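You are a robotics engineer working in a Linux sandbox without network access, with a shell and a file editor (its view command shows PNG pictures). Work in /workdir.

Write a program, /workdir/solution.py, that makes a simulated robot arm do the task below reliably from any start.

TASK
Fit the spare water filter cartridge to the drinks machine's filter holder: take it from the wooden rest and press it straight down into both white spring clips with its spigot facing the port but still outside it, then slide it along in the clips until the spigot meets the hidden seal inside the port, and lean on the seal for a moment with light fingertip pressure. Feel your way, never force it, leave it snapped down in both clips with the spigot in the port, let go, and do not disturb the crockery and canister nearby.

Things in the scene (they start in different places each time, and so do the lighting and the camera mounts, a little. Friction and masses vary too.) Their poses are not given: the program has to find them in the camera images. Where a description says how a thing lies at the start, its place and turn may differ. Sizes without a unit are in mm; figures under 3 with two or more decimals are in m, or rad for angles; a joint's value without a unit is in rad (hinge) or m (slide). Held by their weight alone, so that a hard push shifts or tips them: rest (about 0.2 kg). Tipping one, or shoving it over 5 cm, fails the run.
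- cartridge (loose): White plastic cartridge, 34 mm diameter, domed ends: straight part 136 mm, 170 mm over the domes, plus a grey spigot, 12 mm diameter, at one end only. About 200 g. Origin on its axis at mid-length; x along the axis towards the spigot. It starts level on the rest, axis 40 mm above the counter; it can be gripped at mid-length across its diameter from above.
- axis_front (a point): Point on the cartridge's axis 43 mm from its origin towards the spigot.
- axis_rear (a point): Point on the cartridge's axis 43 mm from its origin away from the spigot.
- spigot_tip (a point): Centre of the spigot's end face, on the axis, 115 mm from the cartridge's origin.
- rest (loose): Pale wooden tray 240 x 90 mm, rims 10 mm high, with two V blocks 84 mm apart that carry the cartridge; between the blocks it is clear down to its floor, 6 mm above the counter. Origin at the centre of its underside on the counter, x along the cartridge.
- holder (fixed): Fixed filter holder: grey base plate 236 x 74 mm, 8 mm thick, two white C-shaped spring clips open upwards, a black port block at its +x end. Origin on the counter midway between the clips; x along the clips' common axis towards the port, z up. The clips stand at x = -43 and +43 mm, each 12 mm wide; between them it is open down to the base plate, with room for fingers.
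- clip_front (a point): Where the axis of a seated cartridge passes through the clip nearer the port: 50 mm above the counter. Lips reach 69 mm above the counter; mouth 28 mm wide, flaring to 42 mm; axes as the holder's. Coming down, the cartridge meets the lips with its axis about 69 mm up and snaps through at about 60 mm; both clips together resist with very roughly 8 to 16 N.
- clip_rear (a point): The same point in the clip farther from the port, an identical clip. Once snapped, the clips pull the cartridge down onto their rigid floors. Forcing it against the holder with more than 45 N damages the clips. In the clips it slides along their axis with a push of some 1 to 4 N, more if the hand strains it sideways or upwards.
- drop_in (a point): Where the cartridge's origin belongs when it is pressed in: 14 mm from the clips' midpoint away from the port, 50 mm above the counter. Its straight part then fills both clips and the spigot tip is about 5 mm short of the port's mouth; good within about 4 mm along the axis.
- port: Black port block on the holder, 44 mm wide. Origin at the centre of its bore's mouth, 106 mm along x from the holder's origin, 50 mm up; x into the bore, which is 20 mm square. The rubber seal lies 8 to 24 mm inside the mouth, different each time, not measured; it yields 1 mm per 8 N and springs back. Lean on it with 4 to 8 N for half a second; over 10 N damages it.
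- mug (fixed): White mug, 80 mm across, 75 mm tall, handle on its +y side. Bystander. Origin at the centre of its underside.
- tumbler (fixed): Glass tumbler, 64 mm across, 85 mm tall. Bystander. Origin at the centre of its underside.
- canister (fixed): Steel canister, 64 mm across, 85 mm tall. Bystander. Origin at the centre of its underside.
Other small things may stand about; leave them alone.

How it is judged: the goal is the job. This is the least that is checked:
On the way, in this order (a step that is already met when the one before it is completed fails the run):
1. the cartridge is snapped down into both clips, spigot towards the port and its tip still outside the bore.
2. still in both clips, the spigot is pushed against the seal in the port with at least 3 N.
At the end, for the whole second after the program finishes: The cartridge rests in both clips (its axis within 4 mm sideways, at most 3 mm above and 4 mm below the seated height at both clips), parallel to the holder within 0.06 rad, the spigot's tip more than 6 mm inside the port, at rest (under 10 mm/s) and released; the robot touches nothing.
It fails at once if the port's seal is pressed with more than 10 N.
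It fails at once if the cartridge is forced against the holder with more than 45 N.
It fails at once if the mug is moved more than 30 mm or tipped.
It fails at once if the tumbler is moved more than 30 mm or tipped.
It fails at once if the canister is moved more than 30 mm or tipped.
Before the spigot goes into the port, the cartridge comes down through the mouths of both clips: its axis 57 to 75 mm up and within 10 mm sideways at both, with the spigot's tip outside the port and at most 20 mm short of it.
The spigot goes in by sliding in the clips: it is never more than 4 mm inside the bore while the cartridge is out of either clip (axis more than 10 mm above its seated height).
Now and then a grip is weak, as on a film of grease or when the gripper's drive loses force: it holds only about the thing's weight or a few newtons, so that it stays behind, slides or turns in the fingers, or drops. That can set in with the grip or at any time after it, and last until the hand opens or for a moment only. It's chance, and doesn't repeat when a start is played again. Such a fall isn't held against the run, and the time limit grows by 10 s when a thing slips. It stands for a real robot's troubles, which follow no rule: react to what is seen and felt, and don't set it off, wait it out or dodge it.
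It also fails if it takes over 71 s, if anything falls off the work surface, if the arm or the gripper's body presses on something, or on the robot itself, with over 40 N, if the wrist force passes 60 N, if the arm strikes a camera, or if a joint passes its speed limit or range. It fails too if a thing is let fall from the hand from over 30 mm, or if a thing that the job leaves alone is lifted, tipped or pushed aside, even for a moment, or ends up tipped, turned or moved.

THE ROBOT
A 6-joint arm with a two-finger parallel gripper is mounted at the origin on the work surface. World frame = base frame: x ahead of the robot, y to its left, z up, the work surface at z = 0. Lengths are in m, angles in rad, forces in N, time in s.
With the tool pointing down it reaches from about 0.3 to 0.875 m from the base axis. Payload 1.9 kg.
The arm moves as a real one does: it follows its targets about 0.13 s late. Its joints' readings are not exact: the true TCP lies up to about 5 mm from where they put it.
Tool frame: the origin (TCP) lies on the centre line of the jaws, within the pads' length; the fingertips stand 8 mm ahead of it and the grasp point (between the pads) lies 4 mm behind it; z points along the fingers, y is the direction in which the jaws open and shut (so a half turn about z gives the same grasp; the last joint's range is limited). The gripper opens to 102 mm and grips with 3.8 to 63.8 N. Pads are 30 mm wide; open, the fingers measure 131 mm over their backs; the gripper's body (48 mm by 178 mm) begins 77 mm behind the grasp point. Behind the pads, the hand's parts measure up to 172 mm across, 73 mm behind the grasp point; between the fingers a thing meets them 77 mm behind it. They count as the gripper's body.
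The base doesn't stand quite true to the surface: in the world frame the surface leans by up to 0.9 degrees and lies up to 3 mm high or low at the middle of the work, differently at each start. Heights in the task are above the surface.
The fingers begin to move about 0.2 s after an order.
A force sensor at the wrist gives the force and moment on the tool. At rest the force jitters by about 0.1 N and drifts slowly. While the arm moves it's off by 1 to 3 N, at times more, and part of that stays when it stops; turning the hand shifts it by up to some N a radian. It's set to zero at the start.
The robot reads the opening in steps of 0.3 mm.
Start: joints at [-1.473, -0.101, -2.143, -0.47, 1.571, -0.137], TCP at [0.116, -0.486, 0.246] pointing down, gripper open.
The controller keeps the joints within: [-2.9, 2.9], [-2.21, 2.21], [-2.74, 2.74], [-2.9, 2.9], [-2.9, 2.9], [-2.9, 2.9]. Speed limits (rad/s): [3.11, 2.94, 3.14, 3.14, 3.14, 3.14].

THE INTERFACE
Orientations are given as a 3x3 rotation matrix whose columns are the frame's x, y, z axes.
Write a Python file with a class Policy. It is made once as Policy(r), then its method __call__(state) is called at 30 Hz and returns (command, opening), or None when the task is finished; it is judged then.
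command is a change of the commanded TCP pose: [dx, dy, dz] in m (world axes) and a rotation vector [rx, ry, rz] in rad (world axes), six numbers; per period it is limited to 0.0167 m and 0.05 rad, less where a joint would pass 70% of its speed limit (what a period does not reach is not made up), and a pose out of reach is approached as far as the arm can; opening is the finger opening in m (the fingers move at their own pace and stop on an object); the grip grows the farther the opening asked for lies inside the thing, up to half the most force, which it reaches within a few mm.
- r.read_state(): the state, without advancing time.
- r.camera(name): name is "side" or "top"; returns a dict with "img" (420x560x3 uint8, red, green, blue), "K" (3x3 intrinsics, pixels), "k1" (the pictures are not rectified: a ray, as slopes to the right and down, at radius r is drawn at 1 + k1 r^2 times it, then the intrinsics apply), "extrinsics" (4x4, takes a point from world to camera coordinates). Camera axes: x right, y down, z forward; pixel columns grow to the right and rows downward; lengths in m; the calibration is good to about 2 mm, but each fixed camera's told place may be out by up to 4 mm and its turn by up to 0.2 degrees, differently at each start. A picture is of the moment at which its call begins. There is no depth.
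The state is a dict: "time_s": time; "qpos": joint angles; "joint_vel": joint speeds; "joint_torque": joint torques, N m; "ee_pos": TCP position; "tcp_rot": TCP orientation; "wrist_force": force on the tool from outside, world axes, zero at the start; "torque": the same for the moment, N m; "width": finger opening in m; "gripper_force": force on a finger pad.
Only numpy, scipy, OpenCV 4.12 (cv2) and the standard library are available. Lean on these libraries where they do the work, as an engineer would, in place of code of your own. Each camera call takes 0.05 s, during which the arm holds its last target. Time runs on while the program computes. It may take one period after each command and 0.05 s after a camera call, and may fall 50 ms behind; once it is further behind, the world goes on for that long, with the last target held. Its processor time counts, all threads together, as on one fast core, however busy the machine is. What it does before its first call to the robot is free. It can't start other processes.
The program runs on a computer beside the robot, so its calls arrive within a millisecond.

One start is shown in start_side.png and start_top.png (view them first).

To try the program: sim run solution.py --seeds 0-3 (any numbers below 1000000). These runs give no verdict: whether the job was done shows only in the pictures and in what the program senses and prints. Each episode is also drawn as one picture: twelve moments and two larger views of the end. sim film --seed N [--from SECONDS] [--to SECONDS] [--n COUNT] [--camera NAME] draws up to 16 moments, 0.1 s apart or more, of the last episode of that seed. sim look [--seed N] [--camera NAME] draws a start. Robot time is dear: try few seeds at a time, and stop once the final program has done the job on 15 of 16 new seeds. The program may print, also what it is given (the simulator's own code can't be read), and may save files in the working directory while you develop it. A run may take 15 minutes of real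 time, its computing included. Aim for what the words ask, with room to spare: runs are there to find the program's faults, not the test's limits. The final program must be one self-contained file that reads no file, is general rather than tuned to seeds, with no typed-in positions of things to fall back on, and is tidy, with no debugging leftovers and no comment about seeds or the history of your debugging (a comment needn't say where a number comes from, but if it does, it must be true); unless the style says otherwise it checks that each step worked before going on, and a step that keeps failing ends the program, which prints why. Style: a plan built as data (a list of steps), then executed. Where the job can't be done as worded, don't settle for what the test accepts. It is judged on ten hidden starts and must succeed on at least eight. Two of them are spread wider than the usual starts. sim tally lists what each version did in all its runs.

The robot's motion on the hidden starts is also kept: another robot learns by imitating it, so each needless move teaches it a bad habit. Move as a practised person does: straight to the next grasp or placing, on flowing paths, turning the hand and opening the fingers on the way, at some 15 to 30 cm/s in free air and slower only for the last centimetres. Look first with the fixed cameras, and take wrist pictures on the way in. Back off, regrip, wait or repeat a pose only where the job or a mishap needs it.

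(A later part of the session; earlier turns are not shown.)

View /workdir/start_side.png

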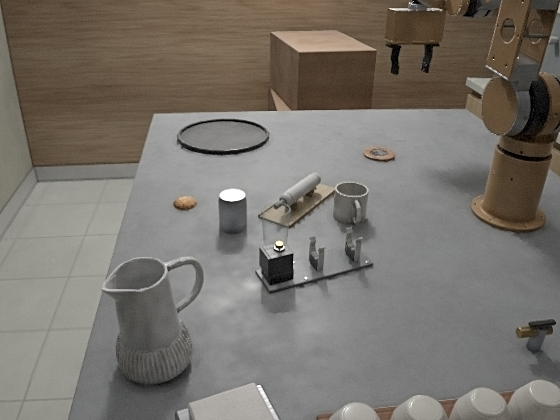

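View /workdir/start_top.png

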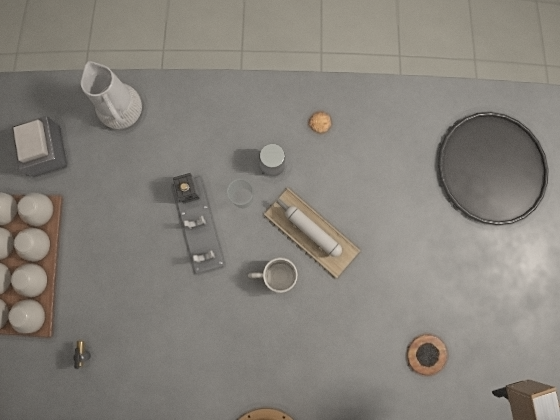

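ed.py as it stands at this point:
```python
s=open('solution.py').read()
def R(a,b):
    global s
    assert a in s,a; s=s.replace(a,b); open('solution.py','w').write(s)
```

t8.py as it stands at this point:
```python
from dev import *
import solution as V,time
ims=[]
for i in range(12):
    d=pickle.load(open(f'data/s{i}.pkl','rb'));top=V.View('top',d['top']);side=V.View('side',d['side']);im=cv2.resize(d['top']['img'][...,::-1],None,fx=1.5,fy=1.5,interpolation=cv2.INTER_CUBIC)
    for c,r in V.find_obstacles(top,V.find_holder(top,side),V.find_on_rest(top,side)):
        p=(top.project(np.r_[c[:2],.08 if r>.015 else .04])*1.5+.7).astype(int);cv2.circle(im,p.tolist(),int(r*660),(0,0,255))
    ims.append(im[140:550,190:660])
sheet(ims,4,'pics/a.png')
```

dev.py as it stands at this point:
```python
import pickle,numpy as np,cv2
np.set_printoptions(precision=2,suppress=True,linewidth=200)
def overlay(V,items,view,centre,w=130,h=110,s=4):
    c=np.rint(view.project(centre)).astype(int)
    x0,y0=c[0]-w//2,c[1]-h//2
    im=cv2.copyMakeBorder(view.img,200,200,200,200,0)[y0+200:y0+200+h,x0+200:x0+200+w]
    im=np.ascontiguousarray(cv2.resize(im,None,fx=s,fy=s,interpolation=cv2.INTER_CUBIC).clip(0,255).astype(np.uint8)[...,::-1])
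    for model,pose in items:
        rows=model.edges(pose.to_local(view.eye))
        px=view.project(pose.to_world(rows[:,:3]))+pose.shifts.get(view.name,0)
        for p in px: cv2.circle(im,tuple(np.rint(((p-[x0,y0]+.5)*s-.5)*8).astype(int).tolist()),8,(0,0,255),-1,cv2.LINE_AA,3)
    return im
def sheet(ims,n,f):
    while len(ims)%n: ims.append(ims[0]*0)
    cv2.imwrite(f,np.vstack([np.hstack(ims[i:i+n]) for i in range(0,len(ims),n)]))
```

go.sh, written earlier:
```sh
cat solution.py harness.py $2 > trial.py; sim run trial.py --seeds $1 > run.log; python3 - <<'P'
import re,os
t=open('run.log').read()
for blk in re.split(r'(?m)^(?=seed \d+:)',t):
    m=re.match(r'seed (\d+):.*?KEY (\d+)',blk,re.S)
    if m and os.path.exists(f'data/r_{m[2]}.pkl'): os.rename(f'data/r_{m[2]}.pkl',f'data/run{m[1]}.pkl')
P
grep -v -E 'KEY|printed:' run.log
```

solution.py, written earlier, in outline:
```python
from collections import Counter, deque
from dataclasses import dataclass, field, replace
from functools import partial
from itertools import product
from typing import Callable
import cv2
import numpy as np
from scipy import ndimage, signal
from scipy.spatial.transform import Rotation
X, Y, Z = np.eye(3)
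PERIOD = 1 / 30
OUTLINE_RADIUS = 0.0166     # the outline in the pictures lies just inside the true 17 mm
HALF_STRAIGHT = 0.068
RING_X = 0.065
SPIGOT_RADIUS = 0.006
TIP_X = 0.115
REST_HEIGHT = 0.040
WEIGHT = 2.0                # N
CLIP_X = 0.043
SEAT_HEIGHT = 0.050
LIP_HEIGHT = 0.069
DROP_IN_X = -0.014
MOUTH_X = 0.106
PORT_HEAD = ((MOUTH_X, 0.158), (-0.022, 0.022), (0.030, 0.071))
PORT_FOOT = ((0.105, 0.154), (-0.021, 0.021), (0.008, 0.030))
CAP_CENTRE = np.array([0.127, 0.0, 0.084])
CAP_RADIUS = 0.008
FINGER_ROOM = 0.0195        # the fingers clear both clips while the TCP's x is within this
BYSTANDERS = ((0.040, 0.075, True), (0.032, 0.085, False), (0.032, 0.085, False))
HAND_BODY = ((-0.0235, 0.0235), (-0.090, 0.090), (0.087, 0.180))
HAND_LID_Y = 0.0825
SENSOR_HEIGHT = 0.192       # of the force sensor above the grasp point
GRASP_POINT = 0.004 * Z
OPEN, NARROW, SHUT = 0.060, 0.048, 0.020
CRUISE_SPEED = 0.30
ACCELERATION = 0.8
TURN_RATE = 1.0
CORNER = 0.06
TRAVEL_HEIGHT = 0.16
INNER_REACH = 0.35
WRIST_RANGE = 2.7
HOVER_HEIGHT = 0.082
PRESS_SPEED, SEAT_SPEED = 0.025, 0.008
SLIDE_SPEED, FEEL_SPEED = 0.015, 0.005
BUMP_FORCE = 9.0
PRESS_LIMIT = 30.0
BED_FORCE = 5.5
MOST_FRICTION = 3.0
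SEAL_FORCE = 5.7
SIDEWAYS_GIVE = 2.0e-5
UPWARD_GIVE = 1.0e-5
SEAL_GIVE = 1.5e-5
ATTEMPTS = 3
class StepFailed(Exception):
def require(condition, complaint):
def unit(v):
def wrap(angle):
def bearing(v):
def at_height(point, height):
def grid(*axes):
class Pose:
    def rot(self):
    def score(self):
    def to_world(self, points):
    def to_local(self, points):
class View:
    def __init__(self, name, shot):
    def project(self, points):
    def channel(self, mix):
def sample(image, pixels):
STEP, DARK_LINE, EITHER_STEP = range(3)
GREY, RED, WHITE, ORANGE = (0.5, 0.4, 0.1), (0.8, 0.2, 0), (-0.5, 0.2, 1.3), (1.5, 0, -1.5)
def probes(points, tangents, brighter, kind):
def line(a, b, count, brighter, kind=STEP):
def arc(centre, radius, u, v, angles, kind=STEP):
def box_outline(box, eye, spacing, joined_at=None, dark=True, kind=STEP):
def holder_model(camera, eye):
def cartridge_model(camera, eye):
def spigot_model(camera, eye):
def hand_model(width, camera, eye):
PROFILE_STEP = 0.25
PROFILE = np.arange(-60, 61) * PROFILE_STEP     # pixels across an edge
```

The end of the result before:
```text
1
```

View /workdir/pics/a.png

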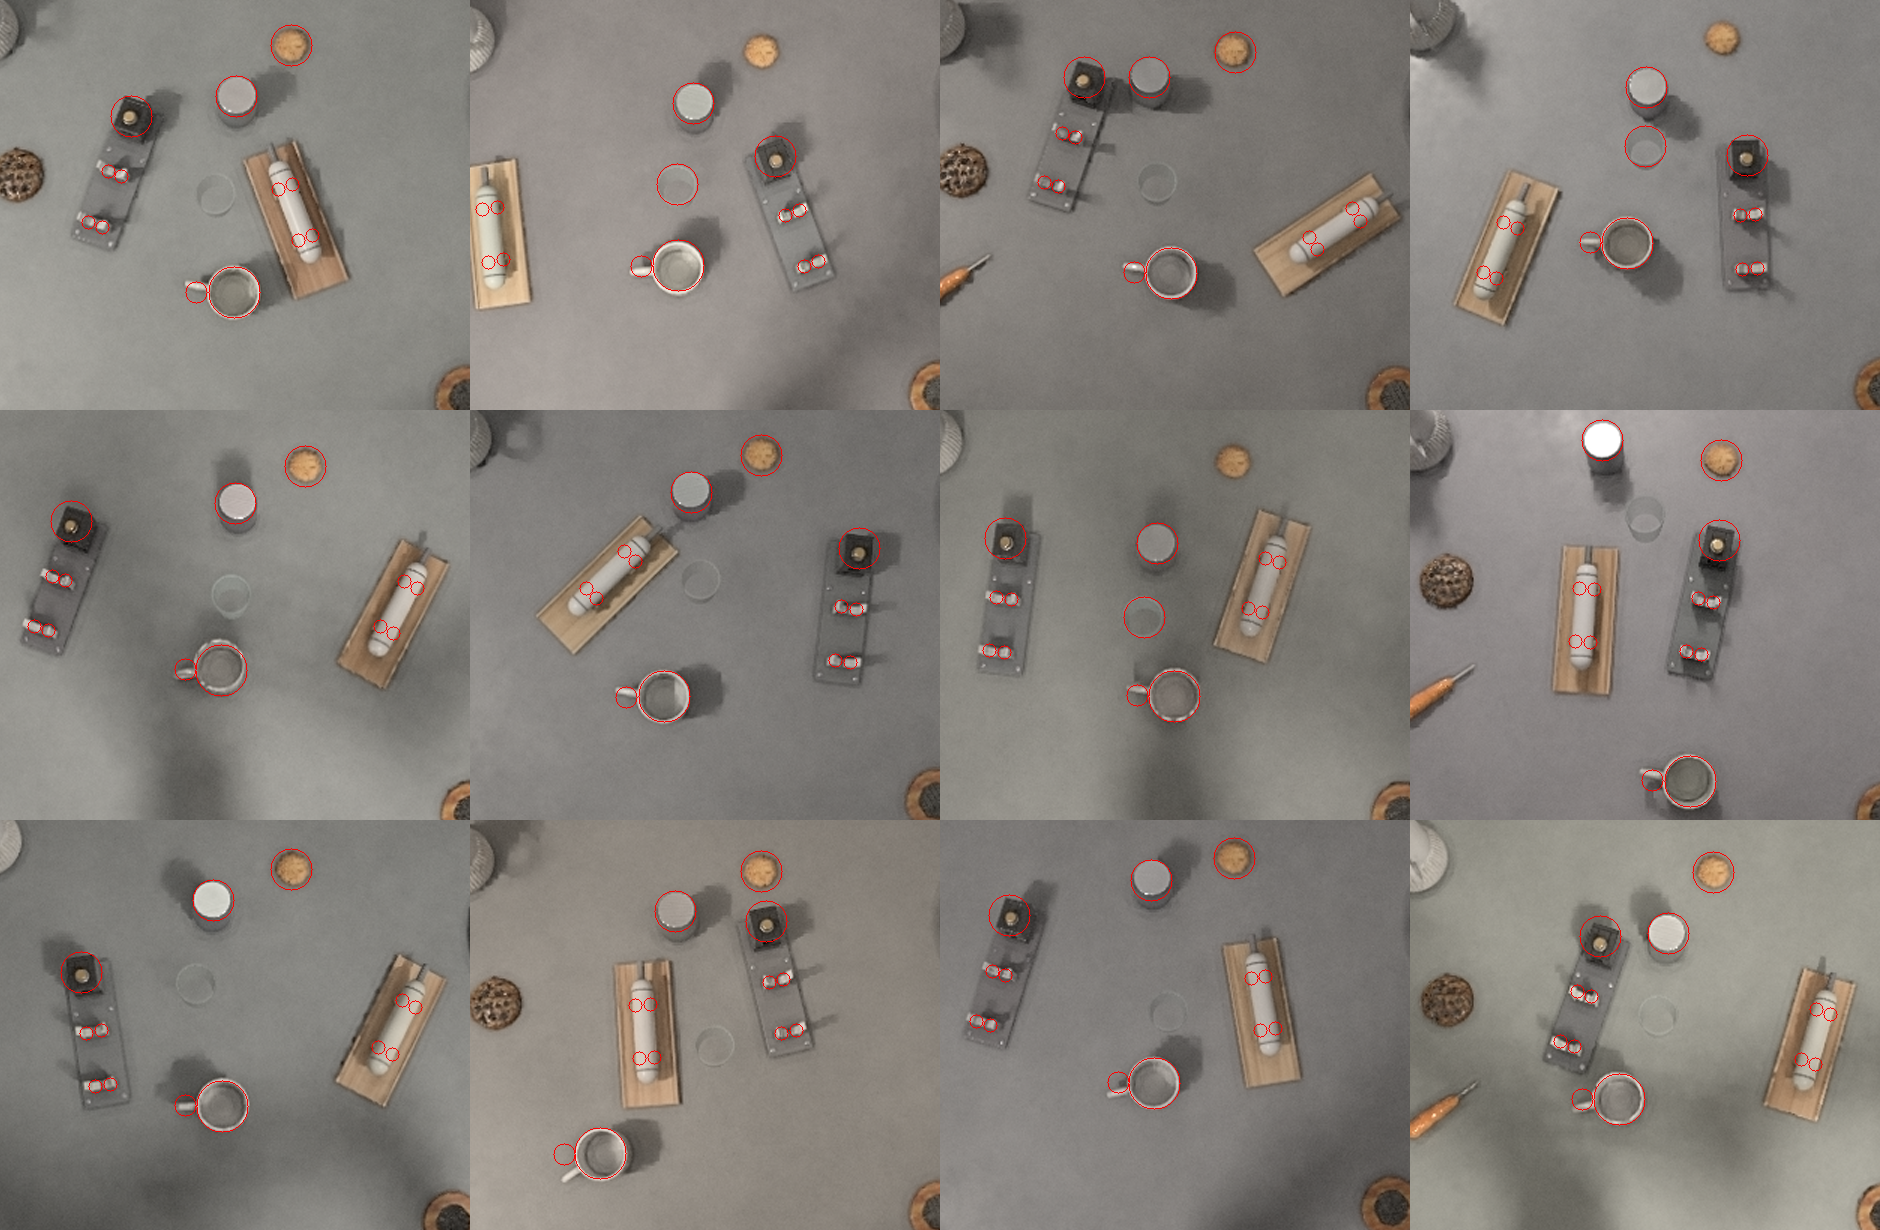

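```bash
cd /workdir; python3 - <<'E'
from ed import R
R('''    plan = sample(top.channel(GREY), top.project(grid(xs, ys, [height])).reshape(len(xs), -1, 2))
''','''    pixels = top.project(grid(xs, ys, [height])).reshape(len(xs), len(ys), 2)
    plan = sample(top.channel(GREY), pixels)
    colourless = cv2.blur(sample(top.channel(ORANGE), pixels), (15, 15)) < 35
''')
R('best_cells(score, 20)','best_cells(score * colourless, 20)')
R('Where rims of this size','Where colourless rims of this size')
R('''                    discs.append((centre + (radius + 0.016) * Y, 0.018))
''','''                    discs += [(Pose(centre, turn).to_world((radius + 0.018) * Y), 0.014)
                              for turn in (-0.3, 0.0, 0.3)]
''')
E
python3 t8.py; echo drop 1.0 >mode; bash go.sh 15,17 f.py; echo drop 1.35 >mode; bash go.sh 18,19 f.py
```

View /workdir/pics/a.png

```text
seed 15: ran (25.84 s, 1.21 s of it while the program computed)
  peaks (forces smoothed over 0.04 s; joint_speed as a share of its limit): {'wrist_N': 10.06, 'joint_speed': 0.27}
     hand reach [-1.3  6.2  4.2] [36.6 68.4]
      INJECT drop 4.8
    Could not carry it over the clips: the cartridge slipped out of the fingers.
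     cart find_again 5.9s [  70.4 -269.5    2.6] d [  8.4   0.  -35. ] pitch -1.7 q 0.49 depth 79.4
     fallen 7.6s [574.3  52.1  15.6] [-8.6 -0.1] [93.7 66.2]
     fallen 8.3s [574.2  52.   15.7] [-8.6  0.1] [92.2 63.8]
     hand reach [-3.4  5.4  1.5] [46.9 74.6]
     cart find_again 19.1s [  86.1 -269.2   35.1] d [-0.9 -0.  -2.4] pitch -0.5 q 0.49 depth 95.1
     hand reach [-2.   3.1  3.5] [35.5 66.4]
    Could not grip it: the fingers did not close on the cartridge.
     cart find_again 22.3s [  87.6 -269.2   36.3] d [ 1.5 -0.   1.2] pitch -0.0 q 0.65 depth 96.6
    Could not grip it: the fingers did not close on the cartridge.
     cart find_again 23.7s [  87.5 -269.2   36.4] d [-0.  -0.   0.1] pitch -0.1 q 0.66 depth 96.5
    Could not grip it: the fingers did not close on the cartridge.
    Giving up: that step has failed 3 times.
seed 17: ran (29.55 s, 1.27 s of it while the program computed)
  peaks (forces smoothed over 0.04 s; joint_speed as a share of its limit): {'wrist_N': 6.82, 'joint_speed': 0.4}
     hand reach [-1.7  8.8  3.2] [33.2 76.7]
      INJECT drop 4.9
    Could not carry it over the clips: the cartridge slipped out of the fingers.
     cart find_again 6.1s [  17.9 -290.6   43.9] d [17.3 -0.   7.6] pitch 35.5 q 0.25 depth 26.9
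     fallen 8.0s [577.8 -67.2  17.3] [83.5 -1.1] [89.6 59.9]
     fallen 8.7s [577.9 -67.2  17.1] [83.5 -1.2] [89.2 59.9]
     hand reach [-2.7  5.   1.5] [33.9 75.6]
     hand carry [-4.3  6.3  2.9] [47.8 59.4]
     cart carry 18.7s [-15.9   1.2 109.3] d [ 0.5 -0.  -0.8] pitch 1.3 q 0.65 depth -6.9
     cart bed 20.9s [-13.4   0.8  51.6] d [ 0.1 -0.   0.4] pitch 0.2 q 0.62 depth -4.4
     cart release 28.2s [14.7  0.4 51.3] d [-1.1 -0.  -1. ] pitch 0.1 q 0.75 depth 23.7
    The cartridge is fitted.
     SUM snap 8.6 lat 3.8 | fric 0.9 seal max 5.2 total max 6.1 depth 24.8 z 52.2 y 0.4
seed 15 drawn, picture: /workdir/pics/film_34_15.png
seed 17 drawn, picture: /workdir/pics/film_34_17.png
2 run
seed 18: ran (34.74 s, 1.24 s of it while the program computed)
  peaks (forces smoothed over 0.04 s; joint_speed as a share of its limit): {'wrist_N': 8.71, 'joint_speed': 0.33}
     hand reach [-1.9  5.7  0.4] [45.  86.2]
      INJECT drop 6.0
    Could not carry it over the clips: the cartridge slipped out of the fingers.
     cart find_again 7.1s [-135.5  485.    29.8] d [  5.   0. -10.] pitch -0.1 q 0.39 depth -126.5
     fallen 8.7s [ 479.2 -199.    15.3] [-16.8   0. ] [92.2 62.8]
     fallen 9.5s [ 479.1 -198.9   15.6] [-16.9  -0.1] [90.2 61.6]
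     hand reach [-0.6  5.  -1. ] [55.9 70.4]
     cart find_again 20.2s [-136.8  483.8   40.8] d [-0.7  0.   0.9] pitch -0.7 q 0.69 depth -127.8
     hand carry [ 0.1  4.2 -0.9] [54.2 60.5]
     cart carry 23.9s [-11.5  -0.1 112.2] d [0.4 0.  1. ] pitch 0.7 q 0.62 depth -2.5
     cart bed 26.4s [-12.   -3.7  48. ] d [ 0.9 -0.  -0.3] pitch -0.3 q 0.52 depth -3.0
     cart release 33.4s [13.7 -3.6 48.6] d [-0.9 -0.  -0.3] pitch 0.1 q 0.64 depth 22.7
    The cartridge is fitted.
     SUM snap 7.8 lat 7.7 | fric 0.5 seal max 5.7 total max 6.2 depth 23.7 z 48.8 y -3.6
seed 19: stopped at 15.77 s: the force at the wrist passed 60 N (15.77 s, 1.2 s of it while the program computed)
  peaks (forces smoothed over 0.04 s; joint_speed as a share of its limit): {'wrist_N': 60.5, 'joint_speed': 0.29}
     hand reach [-0.1  0.3  1. ] [30.2 76.7]
      INJECT drop 6.1
    Could not carry it over the clips: the cartridge slipped out of the fingers.
     cart find_again 7.3s [-98.7 500.5  24.3] d [-19.1   0.  -21. ] pitch -3.8 q 0.27 depth -89.7
     fallen 8.8s [ 569.3 -226.1   18.1] [-13.4   0.9] [94.5 67.3]
     fallen 9.6s [ 569.6 -226.2   18. ] [-13.3   0.5] [93.6 64.8]
     hand reach [ 3.3 10.6 15.1] [39.3 59.9]
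seed 18 drawn, picture: /workdir/pics/film_36_18.png
seed 19 drawn, picture: /workdir/pics/film_36_19.png
2 run
```

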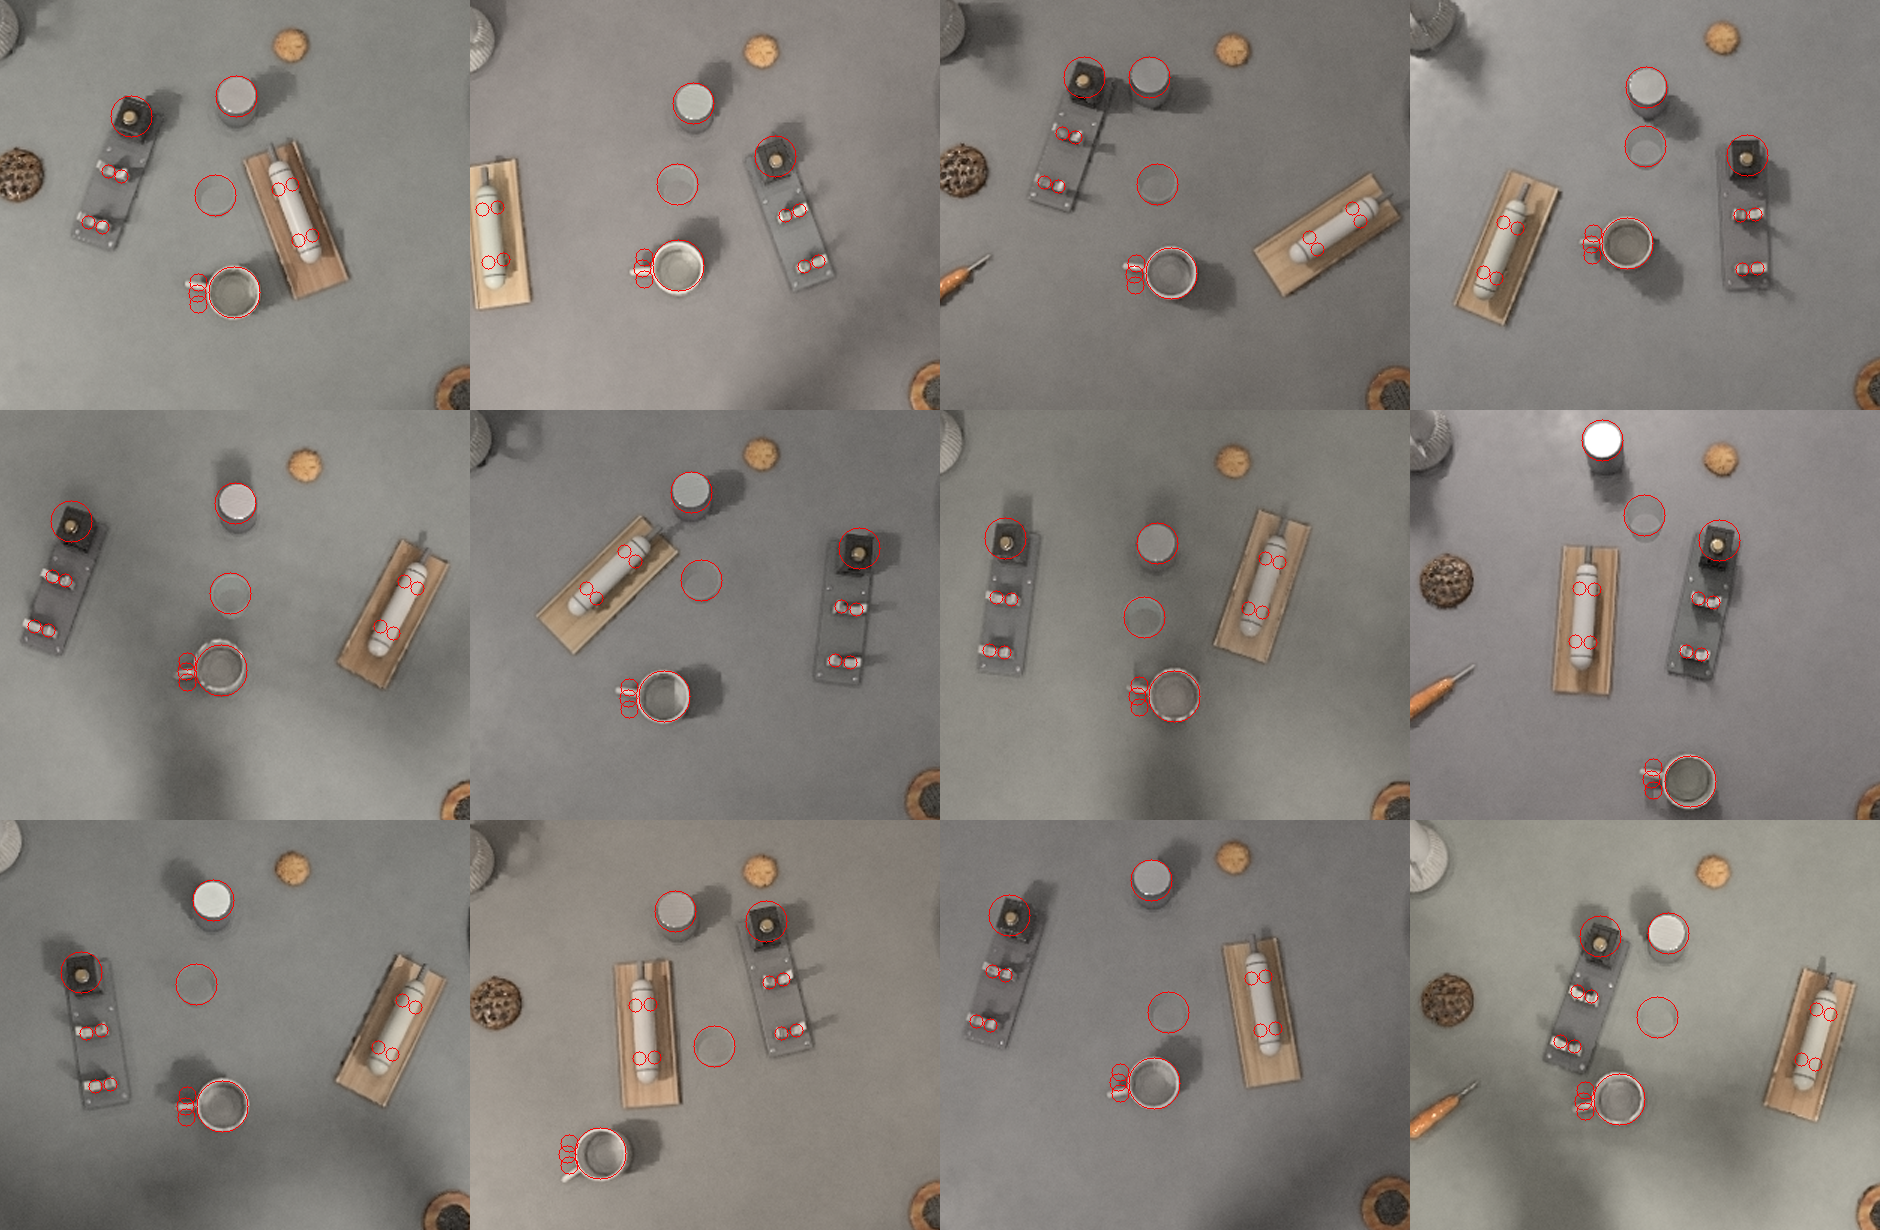

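```bash
cd /workdir; cat f.py > f2.py; cat >> f2.py <<'E'
_mh=Job.measure_hand
def mh(s,t):
    _mh(s,t); pickle.dump(LOG,open('/workdir/data/run19.pkl','wb'))
    if CUR['n_reach']>1: CUR['quit']=1
Job.measure_hand=mh
_f=fault
def fault(st,out): return None if CUR.get('quit') else _f(st,out)
E
bash go.sh 19 f2.py
cat > t9.py <<'E'
from dev import *
import solution as V,sys
from functools import partial
cv2.setNumThreads(1)
class M:
    def __init__(s,m,n): s.edges=lambda eye:m(n,eye)[1]
class Rb:
    def __init__(s,sh): s.sh=sh;s.i=0
    def read_state(s): return s.sh[s.i][2]
    def camera(s,n): s.i+=1; return s.sh[s.i-1][3]
last={};_f=V.fit
def fit(m,g,vs,*a,**k):
    p=_f(m,g,vs,*a,**k);last.update(m=m,p=p,vs=vs);return p
V.fit=fit
ims=[]
for sd in [19,12,15,14,18]+[*range(1,12),13,16,17]:
    L=pickle.load(open(f'data/run{sd}.pkl','rb'));sh=L['shots'];r=Rb(sh);j=V.Job(r,V.Arm(sh[0][2]));list(j.survey())
    end=[np.array(t[-3:])/1e3 for t in L['ticks'] if t[0]=='lean'];n0=0;out=''
    for i,(step,n,st,c) in enumerate(sh):
        if n!='side' or step not in('reach','carry'):continue
        j.arm=V.Arm(st);r.i=i-1;j.take_picture('top');j.measure_hand(j.holder if step=='carry' or (sd==19 and n0) else j.cartridge)
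        out+=' | %s %s %s'%(step[0],(j.bias*1e3).round(1),(np.array([*last['p'].quality.values()])*100).round())
        if step=='carry' and end: out+=' ERR %.1f'%(j.holder.to_local(end[0]+j.bias)[1]*1e3)
        if n0<2 and len(ims)<16: ims+=[overlay(V,[(M(last['m'],v.name),last['p'])],v,last['p'].pos+(.08 if v.name=='side' else .15)*V.Z,130,130,4) for v in last['vs']]
        n0+=1
    print(sd,out)
sheet(ims,4,'pics/a.png')
E
python3 t9.py
```

View /workdir/pics/a.png

```text
seed 19: ran (13.8 s, 1.22 s of it while the program computed)
  peaks (forces smoothed over 0.04 s; joint_speed as a share of its limit): {'wrist_N': 3.69, 'joint_speed': 0.3}
     hand reach [-0.   0.3  1.1] [30.5 76.6]
      INJECT drop 6.1
    Could not carry it over the clips: the cartridge slipped out of the fingers.
     cart find_again 7.3s [-86.7 506.5  25. ] d [ -5.6   0.  -20.4] pitch -0.4 q 0.27 depth -77.7
     fallen 8.8s [ 568.  -226.5   19.8] [-14.2   2.2] [95.3 64.5]
     fallen 9.5s [ 568.3 -226.7   18.9] [-14.1   1.4] [93.8 63.9]
     hand reach [ 3.  10.4 14.3] [38.5 58.7]
seed 19 drawn, picture: /workdir/pics/film_37_19.png
1 run
19  | r [-0.   0.3  1.1] [30. 77.] | r [ 4.1 10.2 15.1] [37. 59.]
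12  | r [-1.7 -0.7 -0.8] [29. 66.] | r [-0.6  3.5  2. ] [33. 67.] | c [1.4 3.  1.3] [45. 72.] ERR -2.0
15  | r [-1.3  6.2  4.2] [37. 68.] | r [-2.7  5.1  1.6] [47. 74.] | r [-2.   3.1  3.5] [36. 66.]
14  | r [-3.   1.8  1.2] [28. 81.] | c [-0.3  4.6  1.5] [38. 62.] ERR -1.5
18  | r [-1.9  5.7  0.4] [45. 86.] | r [-0.2  3.9 -2.9] [56. 70.] | c [ 0.1  4.2 -0.9] [54. 61.] ERR -3.7
1  | r [-2.5  7.6  2.8] [37. 84.] | c [-1.5  7.2  0.5] [51. 63.] ERR -2.0
2  | r [6.9 5.9 2.1] [37. 75.] | c [3.  6.3 0.7] [39. 62.] ERR 0.2
3  | r [-3.1  2.1  2.5] [34. 63.] | c [-1.4 -0.3  3. ] [45. 57.] ERR -1.0
4  | r [-0.3 -1.3 -4.2] [45. 72.] | c [-2.2  0.5 -0.8] [36. 57.] ERR -1.2
5  | r [-1.3  2.9  0.5] [36. 87.] | c [0.2 6.3 3.6] [43. 73.] ERR 1.0
6  | r [-1.3  0.2 -1. ] [37. 69.] | c [-3.8  4.9  1.4] [42. 66.] ERR 1.3
7  | r [-1.6  2.5  0.5] [40. 64.] | c [-0.2  2.8  1.9] [41. 64.] ERR 1.1
8  | r [ 0.2 -2.4  0.5] [38. 75.] | c [-2.3  0.9  3.6] [46. 64.] ERR 1.5
9  | r [2.7 6.8 0.2] [35. 74.] | c [5.1 7.4 1. ] [39. 63.] ERR 1.2
10  | r [-0.3  0.4 -2.7] [40. 69.] | c [-1.9  5.3  1.1] [34. 61.] ERR -0.0
11  | r [ 0.2 -1.7  1. ] [46. 67.] | c [-0.9  2.7  5.2] [54. 57.] ERR 0.6
13  | r [-0.7  4.6  2.5] [34. 82.] | c [2.  7.2 3.8] [35. 72.] ERR 2.1
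16  | r [-1.7 -3.3 -0.3] [37. 87.] | r [-0.3 -1.9 -0.1] [40. 88.] | c [-0.5 -3.3  0.2] [35. 62.] ERR -0.9
17  | r [-1.7  8.8  3.2] [33. 77.] | r [-2.8  5.1  1.6] [34. 77.] | c [-4.3  6.3  2.9] [48. 59.] ERR 0.5
```

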